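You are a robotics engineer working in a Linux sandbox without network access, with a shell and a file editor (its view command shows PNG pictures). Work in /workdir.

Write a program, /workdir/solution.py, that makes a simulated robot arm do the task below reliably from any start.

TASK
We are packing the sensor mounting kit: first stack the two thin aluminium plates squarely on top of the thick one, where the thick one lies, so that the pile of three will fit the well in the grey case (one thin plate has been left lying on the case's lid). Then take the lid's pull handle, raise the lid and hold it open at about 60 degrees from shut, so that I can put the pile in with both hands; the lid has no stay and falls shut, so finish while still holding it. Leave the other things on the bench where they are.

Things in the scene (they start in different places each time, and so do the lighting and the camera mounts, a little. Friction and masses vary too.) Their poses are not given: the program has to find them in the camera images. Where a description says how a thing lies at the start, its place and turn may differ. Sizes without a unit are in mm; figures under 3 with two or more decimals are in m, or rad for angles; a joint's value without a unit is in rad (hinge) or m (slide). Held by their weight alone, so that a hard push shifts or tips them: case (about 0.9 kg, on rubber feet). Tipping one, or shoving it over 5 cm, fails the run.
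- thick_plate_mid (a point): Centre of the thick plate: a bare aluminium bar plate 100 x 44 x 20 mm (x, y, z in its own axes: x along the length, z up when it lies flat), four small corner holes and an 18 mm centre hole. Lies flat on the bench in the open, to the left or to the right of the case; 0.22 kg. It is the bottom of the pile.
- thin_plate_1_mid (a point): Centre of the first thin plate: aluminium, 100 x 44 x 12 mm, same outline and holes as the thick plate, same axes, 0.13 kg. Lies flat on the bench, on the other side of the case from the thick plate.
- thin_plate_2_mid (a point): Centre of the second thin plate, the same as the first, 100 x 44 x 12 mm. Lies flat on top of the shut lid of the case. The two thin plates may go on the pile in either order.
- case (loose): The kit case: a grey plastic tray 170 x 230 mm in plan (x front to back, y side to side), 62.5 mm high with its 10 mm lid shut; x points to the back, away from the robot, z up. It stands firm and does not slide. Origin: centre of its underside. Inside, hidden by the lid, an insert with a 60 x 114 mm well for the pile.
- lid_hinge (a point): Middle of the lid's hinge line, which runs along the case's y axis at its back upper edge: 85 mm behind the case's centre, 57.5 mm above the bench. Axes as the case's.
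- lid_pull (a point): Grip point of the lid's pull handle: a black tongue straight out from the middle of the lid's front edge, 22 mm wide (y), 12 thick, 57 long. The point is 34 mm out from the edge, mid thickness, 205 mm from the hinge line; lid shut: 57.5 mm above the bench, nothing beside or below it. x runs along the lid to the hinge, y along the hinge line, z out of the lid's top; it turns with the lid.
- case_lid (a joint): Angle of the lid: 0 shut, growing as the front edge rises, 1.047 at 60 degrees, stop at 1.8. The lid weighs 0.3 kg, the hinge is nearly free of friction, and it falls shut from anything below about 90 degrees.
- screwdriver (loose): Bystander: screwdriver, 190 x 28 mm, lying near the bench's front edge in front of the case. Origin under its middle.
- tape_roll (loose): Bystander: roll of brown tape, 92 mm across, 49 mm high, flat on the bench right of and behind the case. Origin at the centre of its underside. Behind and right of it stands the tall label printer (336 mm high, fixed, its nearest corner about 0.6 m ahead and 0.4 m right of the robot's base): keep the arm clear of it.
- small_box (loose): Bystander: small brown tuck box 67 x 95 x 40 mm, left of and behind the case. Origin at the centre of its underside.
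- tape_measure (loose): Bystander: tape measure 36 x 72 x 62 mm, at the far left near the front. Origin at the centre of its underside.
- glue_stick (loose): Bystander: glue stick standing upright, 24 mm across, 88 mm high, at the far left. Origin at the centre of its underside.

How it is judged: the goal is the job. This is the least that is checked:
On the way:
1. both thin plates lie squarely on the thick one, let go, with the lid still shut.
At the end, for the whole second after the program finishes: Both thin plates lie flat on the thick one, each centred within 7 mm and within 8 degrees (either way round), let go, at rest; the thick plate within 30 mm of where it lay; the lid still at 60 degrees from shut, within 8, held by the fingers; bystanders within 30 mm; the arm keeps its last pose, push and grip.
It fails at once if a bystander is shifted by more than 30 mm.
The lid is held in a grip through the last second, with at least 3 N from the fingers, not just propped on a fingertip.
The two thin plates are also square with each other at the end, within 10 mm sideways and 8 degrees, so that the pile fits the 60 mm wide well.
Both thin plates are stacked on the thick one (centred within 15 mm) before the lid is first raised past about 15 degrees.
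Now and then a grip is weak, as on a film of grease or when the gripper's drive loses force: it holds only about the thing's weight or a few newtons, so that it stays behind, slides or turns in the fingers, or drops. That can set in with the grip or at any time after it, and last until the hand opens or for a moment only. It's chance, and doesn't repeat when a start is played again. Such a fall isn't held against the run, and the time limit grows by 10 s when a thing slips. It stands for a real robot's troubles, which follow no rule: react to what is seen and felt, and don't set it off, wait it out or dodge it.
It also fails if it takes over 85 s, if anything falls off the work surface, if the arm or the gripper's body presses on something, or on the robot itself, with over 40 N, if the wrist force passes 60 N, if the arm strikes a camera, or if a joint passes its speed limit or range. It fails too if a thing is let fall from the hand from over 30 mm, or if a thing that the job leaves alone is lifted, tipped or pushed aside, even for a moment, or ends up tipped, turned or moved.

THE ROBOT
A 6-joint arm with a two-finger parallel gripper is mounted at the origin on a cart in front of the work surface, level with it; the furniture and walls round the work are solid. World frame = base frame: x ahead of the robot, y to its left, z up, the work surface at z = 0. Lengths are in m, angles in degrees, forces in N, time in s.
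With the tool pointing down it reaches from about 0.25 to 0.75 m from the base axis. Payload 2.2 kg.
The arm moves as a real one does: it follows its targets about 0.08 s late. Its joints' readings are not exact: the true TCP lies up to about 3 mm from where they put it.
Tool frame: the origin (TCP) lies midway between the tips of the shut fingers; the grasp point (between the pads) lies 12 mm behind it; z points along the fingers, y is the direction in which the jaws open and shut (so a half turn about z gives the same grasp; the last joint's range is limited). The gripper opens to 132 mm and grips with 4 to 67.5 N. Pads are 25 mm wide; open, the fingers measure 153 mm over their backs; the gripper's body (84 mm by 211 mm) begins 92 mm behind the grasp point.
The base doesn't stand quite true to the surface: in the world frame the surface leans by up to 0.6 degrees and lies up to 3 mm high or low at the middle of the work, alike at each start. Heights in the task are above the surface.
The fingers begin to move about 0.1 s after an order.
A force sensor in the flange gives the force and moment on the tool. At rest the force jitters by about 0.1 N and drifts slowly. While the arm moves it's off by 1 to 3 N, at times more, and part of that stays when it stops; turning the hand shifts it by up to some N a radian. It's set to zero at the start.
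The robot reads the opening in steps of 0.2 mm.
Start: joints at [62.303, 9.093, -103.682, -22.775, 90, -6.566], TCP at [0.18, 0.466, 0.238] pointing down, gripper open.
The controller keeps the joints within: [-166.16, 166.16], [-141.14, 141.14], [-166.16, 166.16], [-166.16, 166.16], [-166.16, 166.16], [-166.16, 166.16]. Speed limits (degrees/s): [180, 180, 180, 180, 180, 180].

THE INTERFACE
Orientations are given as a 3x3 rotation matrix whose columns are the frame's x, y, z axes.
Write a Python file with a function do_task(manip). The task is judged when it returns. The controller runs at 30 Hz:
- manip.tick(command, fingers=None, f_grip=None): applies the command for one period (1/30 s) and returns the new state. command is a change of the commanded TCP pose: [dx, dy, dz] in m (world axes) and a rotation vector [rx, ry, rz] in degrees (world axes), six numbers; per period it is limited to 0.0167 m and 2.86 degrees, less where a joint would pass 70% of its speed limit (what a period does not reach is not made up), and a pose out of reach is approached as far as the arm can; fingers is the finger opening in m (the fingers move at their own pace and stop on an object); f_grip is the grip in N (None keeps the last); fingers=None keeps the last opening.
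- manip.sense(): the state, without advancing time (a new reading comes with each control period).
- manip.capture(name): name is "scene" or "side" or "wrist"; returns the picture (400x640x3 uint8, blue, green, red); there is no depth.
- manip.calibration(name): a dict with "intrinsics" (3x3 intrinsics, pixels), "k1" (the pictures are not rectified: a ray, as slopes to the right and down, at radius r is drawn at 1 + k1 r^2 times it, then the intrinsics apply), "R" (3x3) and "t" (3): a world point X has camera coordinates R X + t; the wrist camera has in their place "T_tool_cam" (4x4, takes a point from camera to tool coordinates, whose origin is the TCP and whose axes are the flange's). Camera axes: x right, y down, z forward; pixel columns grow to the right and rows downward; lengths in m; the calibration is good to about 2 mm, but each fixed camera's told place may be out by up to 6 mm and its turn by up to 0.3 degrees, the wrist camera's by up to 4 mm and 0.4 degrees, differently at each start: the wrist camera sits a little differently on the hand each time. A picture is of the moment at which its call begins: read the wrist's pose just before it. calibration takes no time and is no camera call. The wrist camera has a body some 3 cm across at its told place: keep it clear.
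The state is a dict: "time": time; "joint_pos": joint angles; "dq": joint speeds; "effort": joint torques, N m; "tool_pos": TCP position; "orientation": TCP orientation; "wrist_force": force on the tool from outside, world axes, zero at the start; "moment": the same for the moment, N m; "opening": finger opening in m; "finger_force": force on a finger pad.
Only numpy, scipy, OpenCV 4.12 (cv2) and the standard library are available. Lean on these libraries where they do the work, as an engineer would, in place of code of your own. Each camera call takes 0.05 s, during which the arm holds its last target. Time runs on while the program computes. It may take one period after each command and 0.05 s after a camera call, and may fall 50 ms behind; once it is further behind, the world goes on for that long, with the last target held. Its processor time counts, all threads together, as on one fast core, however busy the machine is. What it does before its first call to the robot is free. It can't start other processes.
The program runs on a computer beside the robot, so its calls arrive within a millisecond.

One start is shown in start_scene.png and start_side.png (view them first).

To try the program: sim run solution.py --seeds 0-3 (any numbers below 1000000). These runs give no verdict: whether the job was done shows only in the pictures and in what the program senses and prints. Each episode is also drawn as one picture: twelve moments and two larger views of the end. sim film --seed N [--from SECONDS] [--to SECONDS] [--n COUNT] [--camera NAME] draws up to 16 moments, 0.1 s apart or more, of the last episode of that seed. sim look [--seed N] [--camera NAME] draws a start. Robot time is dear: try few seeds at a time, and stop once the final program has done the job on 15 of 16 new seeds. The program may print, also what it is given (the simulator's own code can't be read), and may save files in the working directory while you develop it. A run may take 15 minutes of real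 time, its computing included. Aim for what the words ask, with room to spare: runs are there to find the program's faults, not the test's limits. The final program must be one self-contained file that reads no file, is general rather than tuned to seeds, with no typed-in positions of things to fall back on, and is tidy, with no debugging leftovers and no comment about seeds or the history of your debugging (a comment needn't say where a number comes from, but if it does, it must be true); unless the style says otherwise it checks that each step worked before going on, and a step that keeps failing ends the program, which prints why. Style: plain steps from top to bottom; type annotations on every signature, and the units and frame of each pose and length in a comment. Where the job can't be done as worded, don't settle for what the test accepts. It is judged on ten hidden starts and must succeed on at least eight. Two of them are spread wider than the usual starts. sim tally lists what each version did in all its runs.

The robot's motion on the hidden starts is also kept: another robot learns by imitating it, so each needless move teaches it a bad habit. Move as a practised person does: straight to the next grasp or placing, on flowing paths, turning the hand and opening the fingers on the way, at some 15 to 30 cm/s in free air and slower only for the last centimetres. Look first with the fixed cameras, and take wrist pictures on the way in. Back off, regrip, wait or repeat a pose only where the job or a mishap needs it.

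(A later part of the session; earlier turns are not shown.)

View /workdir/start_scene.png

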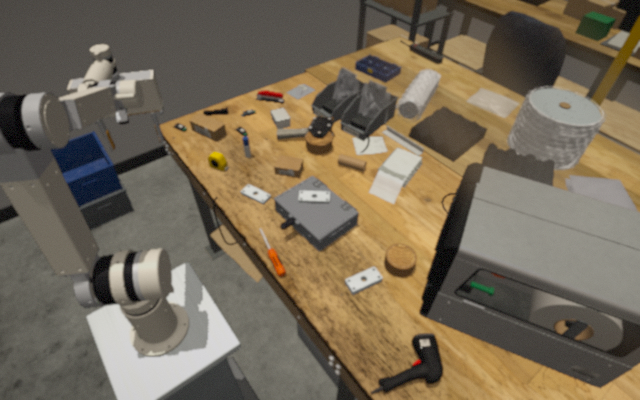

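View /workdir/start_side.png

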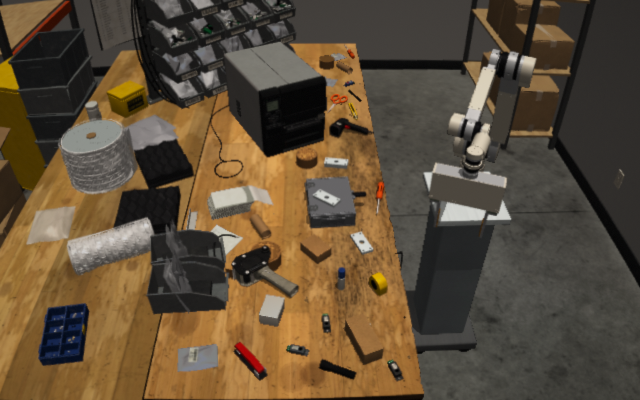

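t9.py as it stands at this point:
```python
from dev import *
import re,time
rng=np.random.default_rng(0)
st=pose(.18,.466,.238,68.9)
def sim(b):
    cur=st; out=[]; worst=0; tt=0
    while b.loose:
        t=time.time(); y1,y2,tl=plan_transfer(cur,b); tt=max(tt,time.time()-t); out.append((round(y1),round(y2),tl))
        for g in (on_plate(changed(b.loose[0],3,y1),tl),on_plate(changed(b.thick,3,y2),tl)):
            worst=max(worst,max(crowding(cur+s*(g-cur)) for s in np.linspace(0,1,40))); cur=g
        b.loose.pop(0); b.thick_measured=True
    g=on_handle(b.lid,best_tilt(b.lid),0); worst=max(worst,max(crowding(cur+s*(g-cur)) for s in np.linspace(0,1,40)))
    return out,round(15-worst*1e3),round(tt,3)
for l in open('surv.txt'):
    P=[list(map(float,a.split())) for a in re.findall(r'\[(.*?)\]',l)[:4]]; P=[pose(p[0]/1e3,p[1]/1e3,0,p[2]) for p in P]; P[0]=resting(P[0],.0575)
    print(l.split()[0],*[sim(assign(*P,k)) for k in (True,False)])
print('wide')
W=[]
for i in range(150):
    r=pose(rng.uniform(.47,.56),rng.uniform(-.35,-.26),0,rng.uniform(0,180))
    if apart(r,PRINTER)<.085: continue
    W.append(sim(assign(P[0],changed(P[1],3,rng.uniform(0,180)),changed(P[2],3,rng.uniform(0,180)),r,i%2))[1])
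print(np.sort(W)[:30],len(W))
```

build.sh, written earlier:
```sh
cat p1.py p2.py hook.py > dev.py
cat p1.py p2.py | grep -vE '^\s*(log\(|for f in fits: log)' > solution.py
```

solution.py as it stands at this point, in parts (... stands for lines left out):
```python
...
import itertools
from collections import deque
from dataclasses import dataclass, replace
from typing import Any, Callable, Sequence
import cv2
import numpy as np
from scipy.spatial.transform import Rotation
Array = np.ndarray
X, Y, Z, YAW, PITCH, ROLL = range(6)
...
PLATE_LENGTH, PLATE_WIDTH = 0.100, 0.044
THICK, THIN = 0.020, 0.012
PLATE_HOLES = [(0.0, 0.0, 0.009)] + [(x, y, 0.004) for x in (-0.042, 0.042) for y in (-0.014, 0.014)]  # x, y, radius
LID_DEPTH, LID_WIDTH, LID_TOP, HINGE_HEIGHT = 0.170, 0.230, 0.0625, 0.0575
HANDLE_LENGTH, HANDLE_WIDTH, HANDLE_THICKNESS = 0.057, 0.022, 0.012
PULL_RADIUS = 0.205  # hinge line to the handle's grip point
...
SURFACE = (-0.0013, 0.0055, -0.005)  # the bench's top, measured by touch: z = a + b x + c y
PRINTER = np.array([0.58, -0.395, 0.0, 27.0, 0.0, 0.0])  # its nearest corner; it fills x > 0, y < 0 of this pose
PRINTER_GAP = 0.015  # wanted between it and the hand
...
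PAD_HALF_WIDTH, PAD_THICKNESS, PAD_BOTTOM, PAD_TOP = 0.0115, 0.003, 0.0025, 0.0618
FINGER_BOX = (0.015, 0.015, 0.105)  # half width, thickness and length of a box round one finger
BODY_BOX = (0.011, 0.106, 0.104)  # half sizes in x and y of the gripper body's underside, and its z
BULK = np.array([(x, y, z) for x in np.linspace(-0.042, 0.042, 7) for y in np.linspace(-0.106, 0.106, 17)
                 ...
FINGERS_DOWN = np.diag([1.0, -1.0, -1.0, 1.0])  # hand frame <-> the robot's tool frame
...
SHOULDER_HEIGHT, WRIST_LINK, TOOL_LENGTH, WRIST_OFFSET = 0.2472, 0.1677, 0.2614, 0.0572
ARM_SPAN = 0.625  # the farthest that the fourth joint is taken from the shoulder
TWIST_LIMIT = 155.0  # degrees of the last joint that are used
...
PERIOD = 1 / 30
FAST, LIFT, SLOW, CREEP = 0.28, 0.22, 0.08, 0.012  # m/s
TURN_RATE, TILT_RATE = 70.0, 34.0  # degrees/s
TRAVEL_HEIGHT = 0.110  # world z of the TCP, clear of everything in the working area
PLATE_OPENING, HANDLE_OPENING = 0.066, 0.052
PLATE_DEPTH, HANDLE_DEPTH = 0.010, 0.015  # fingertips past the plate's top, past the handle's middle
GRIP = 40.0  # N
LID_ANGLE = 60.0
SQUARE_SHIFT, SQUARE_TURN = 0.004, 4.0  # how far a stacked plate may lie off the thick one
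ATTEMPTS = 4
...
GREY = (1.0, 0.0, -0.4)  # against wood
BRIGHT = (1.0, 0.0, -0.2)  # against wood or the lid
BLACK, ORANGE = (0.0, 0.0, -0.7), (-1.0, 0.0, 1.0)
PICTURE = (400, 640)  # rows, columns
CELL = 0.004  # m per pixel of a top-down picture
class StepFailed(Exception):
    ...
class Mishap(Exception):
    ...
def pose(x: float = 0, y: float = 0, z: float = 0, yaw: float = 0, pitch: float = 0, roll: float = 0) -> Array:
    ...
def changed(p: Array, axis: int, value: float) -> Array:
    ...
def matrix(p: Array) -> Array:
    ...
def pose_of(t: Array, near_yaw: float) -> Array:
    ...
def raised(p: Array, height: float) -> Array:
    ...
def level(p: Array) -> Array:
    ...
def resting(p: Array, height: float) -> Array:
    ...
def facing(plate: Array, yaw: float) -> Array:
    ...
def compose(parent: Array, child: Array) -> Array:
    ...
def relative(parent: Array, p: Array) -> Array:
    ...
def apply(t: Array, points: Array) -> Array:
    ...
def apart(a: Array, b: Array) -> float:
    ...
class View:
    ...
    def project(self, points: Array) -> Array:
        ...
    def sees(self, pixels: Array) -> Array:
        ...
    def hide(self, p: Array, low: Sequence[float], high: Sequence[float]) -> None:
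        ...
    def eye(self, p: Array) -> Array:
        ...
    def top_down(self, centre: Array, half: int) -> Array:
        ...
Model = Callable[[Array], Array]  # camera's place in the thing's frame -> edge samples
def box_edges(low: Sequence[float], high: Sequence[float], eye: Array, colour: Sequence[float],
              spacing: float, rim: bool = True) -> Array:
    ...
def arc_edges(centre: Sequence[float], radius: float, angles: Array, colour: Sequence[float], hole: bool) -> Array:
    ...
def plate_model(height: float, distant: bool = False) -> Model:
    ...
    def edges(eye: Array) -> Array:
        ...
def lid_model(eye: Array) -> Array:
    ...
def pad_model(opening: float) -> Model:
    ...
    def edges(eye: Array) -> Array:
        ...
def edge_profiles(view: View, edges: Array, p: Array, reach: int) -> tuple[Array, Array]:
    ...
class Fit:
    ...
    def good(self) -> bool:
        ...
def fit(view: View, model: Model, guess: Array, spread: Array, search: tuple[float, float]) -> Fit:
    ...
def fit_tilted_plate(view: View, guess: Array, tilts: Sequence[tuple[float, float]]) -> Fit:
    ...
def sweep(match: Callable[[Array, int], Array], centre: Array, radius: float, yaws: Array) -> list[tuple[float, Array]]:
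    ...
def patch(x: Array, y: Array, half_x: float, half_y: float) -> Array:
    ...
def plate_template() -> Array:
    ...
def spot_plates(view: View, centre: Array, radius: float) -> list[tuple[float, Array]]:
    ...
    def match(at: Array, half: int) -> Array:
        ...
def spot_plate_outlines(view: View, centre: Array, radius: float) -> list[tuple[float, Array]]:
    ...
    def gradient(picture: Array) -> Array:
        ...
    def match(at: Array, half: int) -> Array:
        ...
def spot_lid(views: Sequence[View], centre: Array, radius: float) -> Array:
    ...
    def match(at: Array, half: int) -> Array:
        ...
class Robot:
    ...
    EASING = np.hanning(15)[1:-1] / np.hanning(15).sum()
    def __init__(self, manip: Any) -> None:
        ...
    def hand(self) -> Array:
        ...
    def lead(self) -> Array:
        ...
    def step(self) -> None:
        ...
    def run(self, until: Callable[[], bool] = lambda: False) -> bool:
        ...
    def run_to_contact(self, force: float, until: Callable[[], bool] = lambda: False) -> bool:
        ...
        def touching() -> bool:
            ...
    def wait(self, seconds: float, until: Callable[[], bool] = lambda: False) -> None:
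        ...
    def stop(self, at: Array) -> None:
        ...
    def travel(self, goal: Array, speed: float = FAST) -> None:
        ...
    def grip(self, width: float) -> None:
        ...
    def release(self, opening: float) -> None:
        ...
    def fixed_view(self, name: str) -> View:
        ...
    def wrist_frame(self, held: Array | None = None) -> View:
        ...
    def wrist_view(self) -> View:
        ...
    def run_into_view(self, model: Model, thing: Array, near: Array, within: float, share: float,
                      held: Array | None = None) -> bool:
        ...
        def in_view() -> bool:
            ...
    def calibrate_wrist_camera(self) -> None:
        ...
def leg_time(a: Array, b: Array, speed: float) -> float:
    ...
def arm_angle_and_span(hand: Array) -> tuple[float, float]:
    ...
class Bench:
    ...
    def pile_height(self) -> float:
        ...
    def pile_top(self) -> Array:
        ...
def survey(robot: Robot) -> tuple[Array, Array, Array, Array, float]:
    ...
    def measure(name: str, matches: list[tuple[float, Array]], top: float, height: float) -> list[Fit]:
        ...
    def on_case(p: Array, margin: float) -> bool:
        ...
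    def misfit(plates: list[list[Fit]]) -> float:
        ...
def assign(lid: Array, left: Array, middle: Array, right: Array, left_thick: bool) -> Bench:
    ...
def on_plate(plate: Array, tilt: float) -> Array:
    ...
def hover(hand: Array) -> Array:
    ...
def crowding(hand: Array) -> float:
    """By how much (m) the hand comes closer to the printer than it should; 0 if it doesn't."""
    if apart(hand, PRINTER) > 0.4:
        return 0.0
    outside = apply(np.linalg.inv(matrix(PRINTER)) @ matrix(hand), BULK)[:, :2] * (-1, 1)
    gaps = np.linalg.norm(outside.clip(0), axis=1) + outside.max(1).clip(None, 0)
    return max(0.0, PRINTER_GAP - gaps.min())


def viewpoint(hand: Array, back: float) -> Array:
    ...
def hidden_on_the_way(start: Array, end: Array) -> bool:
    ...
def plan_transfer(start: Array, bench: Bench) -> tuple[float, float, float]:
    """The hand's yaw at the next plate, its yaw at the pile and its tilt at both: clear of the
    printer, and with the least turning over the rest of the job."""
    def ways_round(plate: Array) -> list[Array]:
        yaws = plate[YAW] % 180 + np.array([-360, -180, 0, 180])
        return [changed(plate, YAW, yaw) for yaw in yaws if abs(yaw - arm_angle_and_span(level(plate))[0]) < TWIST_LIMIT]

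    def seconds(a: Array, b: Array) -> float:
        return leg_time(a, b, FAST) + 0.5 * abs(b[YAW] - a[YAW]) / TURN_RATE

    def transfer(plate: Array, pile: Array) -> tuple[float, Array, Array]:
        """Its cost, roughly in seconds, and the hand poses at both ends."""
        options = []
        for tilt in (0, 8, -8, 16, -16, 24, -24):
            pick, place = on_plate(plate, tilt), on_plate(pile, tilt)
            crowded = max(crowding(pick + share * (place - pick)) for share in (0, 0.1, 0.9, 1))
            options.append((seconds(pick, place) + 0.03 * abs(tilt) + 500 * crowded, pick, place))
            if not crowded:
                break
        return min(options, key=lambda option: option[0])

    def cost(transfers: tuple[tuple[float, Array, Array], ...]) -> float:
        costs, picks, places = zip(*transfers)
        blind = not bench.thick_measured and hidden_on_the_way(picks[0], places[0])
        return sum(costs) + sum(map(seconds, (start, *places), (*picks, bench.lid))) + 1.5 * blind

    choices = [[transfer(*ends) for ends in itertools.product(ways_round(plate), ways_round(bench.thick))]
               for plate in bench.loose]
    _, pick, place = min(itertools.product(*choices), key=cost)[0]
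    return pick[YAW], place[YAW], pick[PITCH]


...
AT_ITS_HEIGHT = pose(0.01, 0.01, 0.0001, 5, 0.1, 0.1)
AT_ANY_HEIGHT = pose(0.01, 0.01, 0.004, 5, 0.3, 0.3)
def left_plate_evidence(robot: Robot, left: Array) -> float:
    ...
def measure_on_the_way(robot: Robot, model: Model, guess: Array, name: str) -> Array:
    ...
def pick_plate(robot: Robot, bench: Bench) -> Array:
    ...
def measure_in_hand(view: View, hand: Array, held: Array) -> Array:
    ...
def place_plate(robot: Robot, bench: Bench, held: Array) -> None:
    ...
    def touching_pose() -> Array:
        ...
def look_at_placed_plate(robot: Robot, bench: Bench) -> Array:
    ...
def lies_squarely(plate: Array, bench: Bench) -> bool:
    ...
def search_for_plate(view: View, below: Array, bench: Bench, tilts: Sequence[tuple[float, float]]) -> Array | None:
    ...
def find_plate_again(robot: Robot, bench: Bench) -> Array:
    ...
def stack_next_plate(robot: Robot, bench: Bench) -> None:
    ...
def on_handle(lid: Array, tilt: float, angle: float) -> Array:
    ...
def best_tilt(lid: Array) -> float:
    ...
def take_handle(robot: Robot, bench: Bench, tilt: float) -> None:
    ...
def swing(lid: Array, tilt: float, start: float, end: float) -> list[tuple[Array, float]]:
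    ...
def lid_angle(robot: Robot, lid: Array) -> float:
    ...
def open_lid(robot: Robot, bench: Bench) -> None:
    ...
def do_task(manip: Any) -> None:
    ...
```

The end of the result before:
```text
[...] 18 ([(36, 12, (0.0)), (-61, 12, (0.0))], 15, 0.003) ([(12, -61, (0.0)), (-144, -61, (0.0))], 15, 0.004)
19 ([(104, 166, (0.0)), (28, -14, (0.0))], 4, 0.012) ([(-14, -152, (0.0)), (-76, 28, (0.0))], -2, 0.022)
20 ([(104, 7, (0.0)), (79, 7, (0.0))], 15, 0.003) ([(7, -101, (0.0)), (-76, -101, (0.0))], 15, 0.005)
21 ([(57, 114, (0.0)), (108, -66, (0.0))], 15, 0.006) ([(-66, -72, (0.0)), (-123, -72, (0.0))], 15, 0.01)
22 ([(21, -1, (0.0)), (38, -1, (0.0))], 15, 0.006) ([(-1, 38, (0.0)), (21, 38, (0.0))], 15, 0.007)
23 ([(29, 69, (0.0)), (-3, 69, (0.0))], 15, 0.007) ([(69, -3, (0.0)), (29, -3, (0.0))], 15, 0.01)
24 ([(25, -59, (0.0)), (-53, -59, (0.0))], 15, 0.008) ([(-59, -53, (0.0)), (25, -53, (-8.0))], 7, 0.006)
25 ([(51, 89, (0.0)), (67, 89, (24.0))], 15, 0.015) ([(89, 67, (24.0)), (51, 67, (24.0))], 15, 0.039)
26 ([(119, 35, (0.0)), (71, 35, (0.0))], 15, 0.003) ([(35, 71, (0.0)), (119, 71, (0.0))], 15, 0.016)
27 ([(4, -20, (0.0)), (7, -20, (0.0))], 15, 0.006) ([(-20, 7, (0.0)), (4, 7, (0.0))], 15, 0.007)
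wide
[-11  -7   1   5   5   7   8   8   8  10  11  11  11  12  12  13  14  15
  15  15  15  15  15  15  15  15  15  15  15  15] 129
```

```bash
cd /workdir; python3 - <<'E'
s=open('p2.py').read()
a=s.index("    def seconds(a: Array"); b=s.index("    choices = [[transfer(")
s=s[:a]+'''    def move_cost(a: Array, b: Array) -> float:
        """Roughly in seconds."""
        crowded = max(crowding(a + share * (b - a)) for share in (0, 0.08, 0.2, 0.8, 0.92, 1))
        return leg_time(a, b, FAST) + 0.5 * abs(b[YAW] - a[YAW]) / TURN_RATE + 500 * crowded

    def transfer(plate: Array, pile: Array) -> tuple[float, Array, Array]:
        """Its cost, and the hand poses at both ends."""
        upright = on_plate(plate, 0), on_plate(pile, 0)
        tilts = (0, 8, -8, 16, -16, 24, -24) if any(map(crowding, upright)) else (0,)
        ends = [(on_plate(plate, tilt), on_plate(pile, tilt)) for tilt in tilts]
        return min(((move_cost(*pair) + 0.03 * abs(pair[0][PITCH]), *pair) for pair in ends), key=lambda option: option[0])

    def cost(transfers: tuple[tuple[float, Array, Array], ...]) -> float:
        costs, picks, places = zip(*transfers)
        blind = not bench.thick_measured and hidden_on_the_way(picks[0], places[0])
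        return sum(costs) + sum(map(move_cost, (start, *places), (*picks, bench.lid))) + 1.5 * blind

'''+s[b:]
s=s.replace("if apart(hand, PRINTER) > 0.4:","if apart(hand, PRINTER) > 0.25:")
open('p2.py','w').write(s)
E
sh build.sh; OMP_NUM_THREADS=1 python3 t9.py | sed 's/np.float64//g' | tail -13; sim run dev.py --seeds 11,15 | grep -v picture;  sim run dev.py --seeds 24-27 | grep -v picture
```

```text
18 ([(36, 12, (0.0)), (-61, 12, (0.0))], 15, 0.007) ([(12, -61, (0.0)), (-144, -61, (0.0))], 15, 0.009)
19 ([(104, 166, (0.0)), (28, -14, (0.0))], 4, 0.027) ([(-14, 28, (0.0)), (-76, 28, (0.0))], 15, 0.036)
20 ([(104, 7, (0.0)), (79, 7, (0.0))], 15, 0.006) ([(7, -101, (0.0)), (-76, -101, (0.0))], 15, 0.019)
21 ([(57, 114, (0.0)), (108, -66, (0.0))], 15, 0.025) ([(-66, -72, (0.0)), (-123, -72, (0.0))], 15, 0.038)
22 ([(21, -1, (0.0)), (38, -1, (0.0))], 15, 0.019) ([(-1, 38, (0.0)), (21, 38, (0.0))], 15, 0.025)
23 ([(29, 69, (0.0)), (-3, 69, (0.0))], 15, 0.019) ([(69, -3, (0.0)), (29, -3, (0.0))], 15, 0.032)
24 ([(25, -59, (0.0)), (-53, -59, (0.0))], 15, 0.015) ([(-59, -53, (0.0)), (-155, -53, (0.0))], 15, 0.013)
25 ([(51, 89, (0.0)), (67, 89, (24.0))], 15, 0.033) ([(89, 67, (24.0)), (51, 67, (24.0))], 15, 0.051)
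26 ([(119, 35, (0.0)), (71, 35, (0.0))], 15, 0.004) ([(35, 71, (0.0)), (119, 71, (0.0))], 15, 0.015)
27 ([(4, -20, (0.0)), (7, -20, (0.0))], 15, 0.005) ([(-20, 7, (0.0)), (4, 7, (0.0))], 15, 0.006)
wide
[-11  -7   1   5   5   7   8   8   8  10  11  11  11  12  12  13  14  15
  15  15  15  15  15  15  15  15  15  15  15  15] 129
seed 11: ran (21.7 s, 0.48 s of it while the program computed)
  peaks (forces smoothed over 0.04 s; joint_speed as a share of its limit): {'wrist_N': 6.83, 'joint_speed': 0.43}
  printed:
    0.51 survey [646.7 10.7 59.7 -26.2 0.0 0.0] [584.0 343.8 12.0 124.2 0.0 -0.0] [539.5 73.8 74.5 80.7 0.0 -0.0] [452.7 -332.6 20.0 44.7 -0.0 -0.0] -1.089576153103046
    0.51 plan -56 -135 0.0
    2.39 plate [585.9 348.9 12.2 -54.9 0.0 0.0] sup 0.72 seen 1.00 [1.9 5.1 0.0 0.9 0.0 0.0]
    6.41 held [474.9 -208.3 119.9 -120.9 -0.2 -0.0] sup 0.87 seen 0.86 [0.8 0.1 8.8 -0.1 -0.0 -0.0]
    6.41 pile [453.5 -332.3 22.9 -135.4 0.0 0.0] sup 0.55 seen 0.71 [0.8 0.4 0.0 -0.1 0.0 0.0]
    7.67 contact [0.2 -0.4 0.8 -0.1 -0.2 0.1]
    8.19 stacked [454.1 -332.6 36.3 -135.3 0.0 0.0] sup 0.60 seen 1.00 [-0.2 0.6 1.4 0.1 0.0 0.0]
    8.19 plan -99 -135 0.0
    9.94 plate [538.6 81.8 75.8 -98.8 -0.0 -0.0] sup 0.80 seen 0.75 [-0.9 8.1 0.0 0.5 -0.0 -0.0]
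    12.53 held [473.2 -223.5 119.8 -125.8 0.1 -0.0] sup 0.87 seen 0.86 [4.8 0.1 9.2 -0.2 0.3 0.0]
    13.69 contact [0.7 0.3 0.5 0.0 -0.2 0.1]
    14.21 stacked [454.0 -332.2 49.2 -135.4 -0.2 0.0] sup 0.74 seen 1.00 [-0.4 0.4 2.4 -0.0 -0.2 0.0]
    both thin plates are stacked
    16.36 shut lid [646.1 19.3 59.7 -25.9 0.0 -0.0] sup 0.63 seen 0.76 [-0.7 8.6 0.0 0.3 0.0 -0.0]
    20.24 open [645.4 19.9 60.1 -25.5 58.8 0.5] sup 0.67 seen 0.51 [-0.7 0.6 0.4 0.4 58.8 0.5]
    holding the lid at 58.6 degrees with 40 N
    saved 15
seed 15: ran (20.11 s, 0.46 s of it while the program computed)
  peaks (forces smoothed over 0.04 s; joint_speed as a share of its limit): {'wrist_N': 5.85, 'joint_speed': 0.54}
  printed:
    0.61 survey [678.3 184.7 59.0 13.4 0.0 0.0] [436.7 244.8 12.0 103.0 0.0 0.0] [601.9 105.1 74.5 39.3 0.0 -0.0] [541.2 -248.6 20.0 -3.3 -0.0 -0.0] -1.117824806689256
    0.61 plan 103 -3 0.0
    2.02 plate [442.4 241.4 11.9 103.5 0.0 -0.0] sup 0.64 seen 0.85 [5.6 -3.4 0.0 0.5 0.0 -0.0]
    5.24 held [509.7 -93.9 119.1 30.2 0.6 0.1] sup 0.85 seen 0.85 [1.6 0.0 8.7 0.2 0.7 0.0]
    5.24 pile [547.0 -254.8 22.9 -4.0 0.0 -0.0] sup 0.70 seen 1.00 [5.9 -6.3 0.0 -0.7 0.0 -0.0]
    6.71 contact [0.6 -0.4 0.1 -0.0 -0.2 -0.0]
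    7.22 stacked [547.8 -255.3 36.5 -4.2 0.1 -0.0] sup 0.64 seen 1.00 [0.8 -0.4 1.5 -0.2 0.1 -0.0]
    7.22 plan 39 -4 0.0
    8.78 plate [604.5 109.8 76.0 40.1 0.0 0.0] sup 0.57 seen 0.93 [2.6 4.6 0.0 0.8 0.0 0.0]
    11.16 held [559.9 -141.4 118.8 10.1 -0.2 0.1] sup 0.89 seen 0.77 [-3.1 -0.0 8.9 0.4 -0.3 0.0]
    12.39 contact [0.8 0.2 0.0 0.0 -0.2 -0.1]
    12.91 stacked [548.1 -254.7 48.8 -4.0 0.1 -0.0] sup 0.69 seen 1.00 [1.0 0.2 1.8 0.0 0.1 -0.0]
    both thin plates are stacked
    14.93 shut lid [680.1 190.4 59.0 14.1 -0.0 -0.0] sup 0.75 seen 0.74 [1.9 5.6 0.0 0.7 -0.0 -0.0]
    18.77 open [677.8 190.4 60.8 14.2 59.8 0.0] sup 0.81 seen 0.53 [-2.4 -0.0 1.8 0.1 59.8 0.0]
    holding the lid at 59.5 degrees with 40 N
    saved 16
2 run
seed 24: ran (22.09 s, 0.31 s of it while the program computed)
  peaks (forces smoothed over 0.04 s; joint_speed as a share of its limit): {'wrist_N': 6.94, 'joint_speed': 0.51}
  printed:
    0.46 survey [715.1 -51.1 60.4 8.0 0.0 0.0] [588.6 226.6 20.0 121.6 0.0 -0.0] [625.1 -120.6 74.5 25.0 -0.0 -0.0] [480.4 -352.1 12.0 126.6 0.0 -0.0] 0.5370411165248812
    0.46 plan 25 -58 0.0
    3.24 plate [628.9 -113.4 77.2 25.1 0.0 -0.0] sup 0.73 seen 0.87 [3.8 7.2 -0.0 0.1 0.0 -0.0]
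    5.36 held [596.3 69.8 120.5 -15.1 -0.2 -0.0] sup 0.79 seen 0.78 [0.0 0.1 8.4 -0.1 -0.6 -0.0]
    5.36 pile [591.0 234.3 20.8 -57.7 -0.0 0.0] sup 0.92 seen 1.00 [2.4 7.7 0.0 0.7 -0.0 0.0]
    6.89 contact [0.2 1.3 -0.0 0.1 -0.1 0.0]
    7.41 stacked [591.7 235.5 33.3 -57.6 -0.1 0.0] sup 0.82 seen 1.00 [-0.6 1.2 0.5 0.0 -0.1 0.0]
    7.41 plan -53 -58 0.0
    9.79 plate [483.4 -345.2 15.1 -53.0 -0.0 -0.0] sup 0.97 seen 1.00 [3.0 6.9 -0.0 0.4 -0.0 -0.0]
    13.44 held [566.2 118.7 119.7 -56.6 -0.9 -0.0] sup 0.88 seen 0.77 [-1.7 0.1 8.6 0.1 -0.8 -0.0]
    14.71 contact [0.4 1.4 -0.0 0.1 -0.1 0.1]
    15.22 stacked [591.7 235.8 44.6 -57.5 -0.1 0.0] sup 0.80 seen 0.92 [-0.9 1.4 -0.2 0.1 -0.1 0.0]
    both thin plates are stacked
    16.88 shut lid [717.3 -43.0 60.4 8.0 -0.0 -0.1] sup 0.91 seen 0.78 [2.2 8.1 0.0 0.1 -0.0 -0.1]
    20.76 open [716.4 -42.6 61.9 8.3 59.2 -0.3] sup 0.62 seen 0.53 [-0.9 0.4 1.5 0.2 59.2 -0.3]
    holding the lid at 59.2 degrees with 40 N
    saved 18
seed 25: ran (24.56 s, 0.24 s of it while the program computed)
  peaks (forces smoothed over 0.04 s; joint_speed as a share of its limit): {'wrist_N': 7.5, 'joint_speed': 0.45}
  printed:
    0.39 survey [637.7 -59.7 60.0 10.7 0.0 0.0] [501.1 437.7 20.0 89.0 -0.0 -0.0] [574.7 -79.2 74.5 50.5 -0.0 -0.0] [529.8 -312.4 12.0 67.0 -0.0 -0.0] 0.7292065415796283
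    0.39 plan 51 89 0.0
    3.01 plate [581.7 -76.5 76.8 51.3 0.0 -0.0] sup 0.70 seen 0.82 [7.0 2.7 0.0 0.8 0.0 -0.0]
    5.86 held [520.2 308.5 121.2 79.6 0.3 -0.1] sup 0.86 seen 0.86 [-0.0 0.0 8.8 -0.1 0.5 0.0]
    5.86 pile [503.5 438.9 19.3 90.4 0.0 0.0] sup 0.88 seen 0.65 [2.4 1.2 0.0 1.4 0.0 0.0]
    7.22 contact [-0.0 1.7 0.3 0.1 -0.2 -0.1]
    7.74 stacked [503.7 441.0 32.3 90.4 -0.0 0.0] sup 0.78 seen 1.00 [2.1 -0.3 1.0 0.0 -0.0 0.0]
    7.74 plan 67 90 24.0
    10.69 plate [537.8 -312.1 15.2 66.9 0.0 -0.0] sup 0.93 seen 0.98 [7.9 0.3 -0.0 -0.1 0.0 -0.0]
    14.94 held [508.9 327.3 115.6 86.7 -0.0 -0.1] sup 0.77 seen 0.84 [-1.9 0.1 3.5 -0.1 -24.0 0.0]
    16.14 contact [0.6 0.6 0.2 -0.0 -0.2 -0.1]
    16.62 stacked [504.2 440.7 44.0 90.4 0.0 0.0] sup 0.70 seen 1.00 [1.8 -0.8 0.7 0.0 0.0 0.0]
    both thin plates are stacked
    19.31 shut lid [644.0 -57.1 60.0 11.0 0.0 -0.1] sup 0.86 seen 0.65 [6.2 2.7 0.0 0.3 0.0 -0.1]
    23.23 open [641.1 -56.3 60.4 11.2 59.6 0.0] sup 0.85 seen 0.49 [-2.8 0.7 0.4 0.2 59.6 0.0]
    holding the lid at 59.0 degrees with 40 N
    saved 20
seed 26: ran (19.83 s, 0.23 s of it while the program computed)
  peaks (forces smoothed over 0.04 s; joint_speed as a share of its limit): {'wrist_N': 11.9, 'joint_speed': 0.46}
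  printed:
    0.38 survey [673.7 49.0 59.7 25.9 0.0 0.0] [461.1 390.5 12.0 35.4 -0.0 0.0] [557.1 -14.4 74.5 118.7 -0.0 0.0] [402.3 -246.1 20.0 70.9 -0.0 -0.0] -0.8418065981851846
    0.38 plan 35 71 0.0
    1.67 plate [465.2 388.5 11.3 35.8 0.0 -0.0] sup 0.48 seen 1.00 [4.0 -2.0 0.0 0.4 0.0 -0.0]
    1.98 plate [463.6 387.4 11.3 35.2 0.0 -0.0] sup 0.88 seen 1.00 [2.5 -3.2 0.0 -0.2 0.0 -0.0]
    6.50 held [383.7 -291.2 129.9 70.7 0.2 0.0] sup 0.76 seen 0.86 [-1.4 0.1 9.2 0.1 0.2 0.0]
    6.50 pile [402.8 -253.6 22.1 70.7 -0.0 -0.0] sup 1.00 seen 0.52 [0.5 -7.5 0.0 -0.1 -0.0 -0.0]
    7.80 contact [1.0 -0.4 0.6 -0.0 -0.1 -0.2]
    8.32 stacked [403.9 -253.1 37.7 70.7 -0.2 -0.0] sup 0.77 seen 1.00 [0.8 -0.9 3.5 0.0 -0.2 -0.0]
    8.32 plan 119 71 0.0
    9.57 plate [563.0 -15.3 76.3 121.3 -0.0 -0.0] sup 0.60 seen 0.88 [5.9 -0.9 0.0 2.7 -0.0 -0.0]
    11.68 held [465.6 -158.4 116.8 91.0 0.2 0.5] sup 0.84 seen 0.86 [-2.6 0.1 9.3 -0.1 0.6 -0.0]
    12.85 contact [0.7 0.5 0.6 0.1 -0.1 -0.1]
    13.37 stacked [403.6 -253.1 48.6 70.7 -0.0 -0.0] sup 0.81 seen 1.00 [0.7 -0.6 2.4 0.0 -0.0 -0.0]
    both thin plates are stacked
    14.62 shut lid [679.2 46.3 59.7 25.8 0.0 0.0] sup 0.82 seen 0.69 [5.5 -2.7 0.0 -0.2 0.0 0.0]
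    18.50 open [676.4 45.5 61.3 26.1 59.6 -0.0] sup 0.90 seen 0.50 [-2.8 -0.8 1.6 0.3 59.6 -0.0]
    holding the lid at 59.2 degrees with 40 N
    saved 19
seed 27: ran (18.31 s, 0.29 s of it while the program computed)
  peaks (forces smoothed over 0.04 s; joint_speed as a share of its limit): {'wrist_N': 9.22, 'joint_speed': 0.51}
  printed:
    0.38 survey [679.1 130.1 59.3 18.7 0.0 0.0] [425.0 271.6 12.0 160.4 0.0 0.0] [605.8 74.4 74.5 4.0 0.0 0.0] [471.7 -159.9 20.0 7.3 0.0 -0.0] -0.860122091984429
    0.38 plan -20 7 0.0
    1.82 plate [430.7 268.5 11.7 -18.5 0.0 -0.0] sup 0.99 seen 1.00 [5.7 -3.1 0.0 1.1 0.0 -0.0]
    4.84 held [452.8 -8.3 116.9 -1.3 -0.5 -0.1] sup 0.91 seen 0.86 [-0.7 0.0 8.6 0.3 -0.8 -0.0]
    4.84 pile [482.7 -166.4 22.1 7.5 0.0 -0.0] sup 0.89 seen 1.00 [11.0 -6.5 0.0 0.1 0.0 -0.0]
    6.28 contact [0.2 -0.3 0.0 -0.1 -0.2 -0.1]
    6.79 stacked [483.6 -166.9 34.7 7.4 -0.1 -0.0] sup 0.88 seen 1.00 [0.7 -0.6 0.5 -0.0 -0.1 -0.0]
    6.79 plan 4 7 0.0
    8.01 plate [612.4 70.9 76.2 4.7 0.0 0.0] sup 0.78 seen 0.91 [6.6 -3.5 -0.0 0.7 0.0 0.0]
    10.03 held [536.7 -60.1 116.4 7.1 -0.7 0.1] sup 0.87 seen 0.86 [-0.6 0.0 9.0 0.1 -1.1 0.0]
    11.26 contact [0.8 0.5 0.1 0.0 -0.2 -0.1]
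    11.78 stacked [483.6 -166.2 46.6 7.5 -0.1 -0.0] sup 0.80 seen 1.00 [0.9 0.1 0.4 -0.0 -0.1 -0.0]
    both thin plates are stacked
    13.09 shut lid [684.4 127.9 59.3 19.1 -0.0 -0.0] sup 0.92 seen 0.67 [5.2 -2.2 -0.0 0.4 -0.0 -0.0]
    16.98 open [684.7 128.9 61.4 19.5 59.1 -0.3] sup 0.77 seen 0.53 [0.3 1.0 2.1 0.4 59.1 -0.3]
    holding the lid at 59.6 degrees with 40 N
    saved 17
4 run
```

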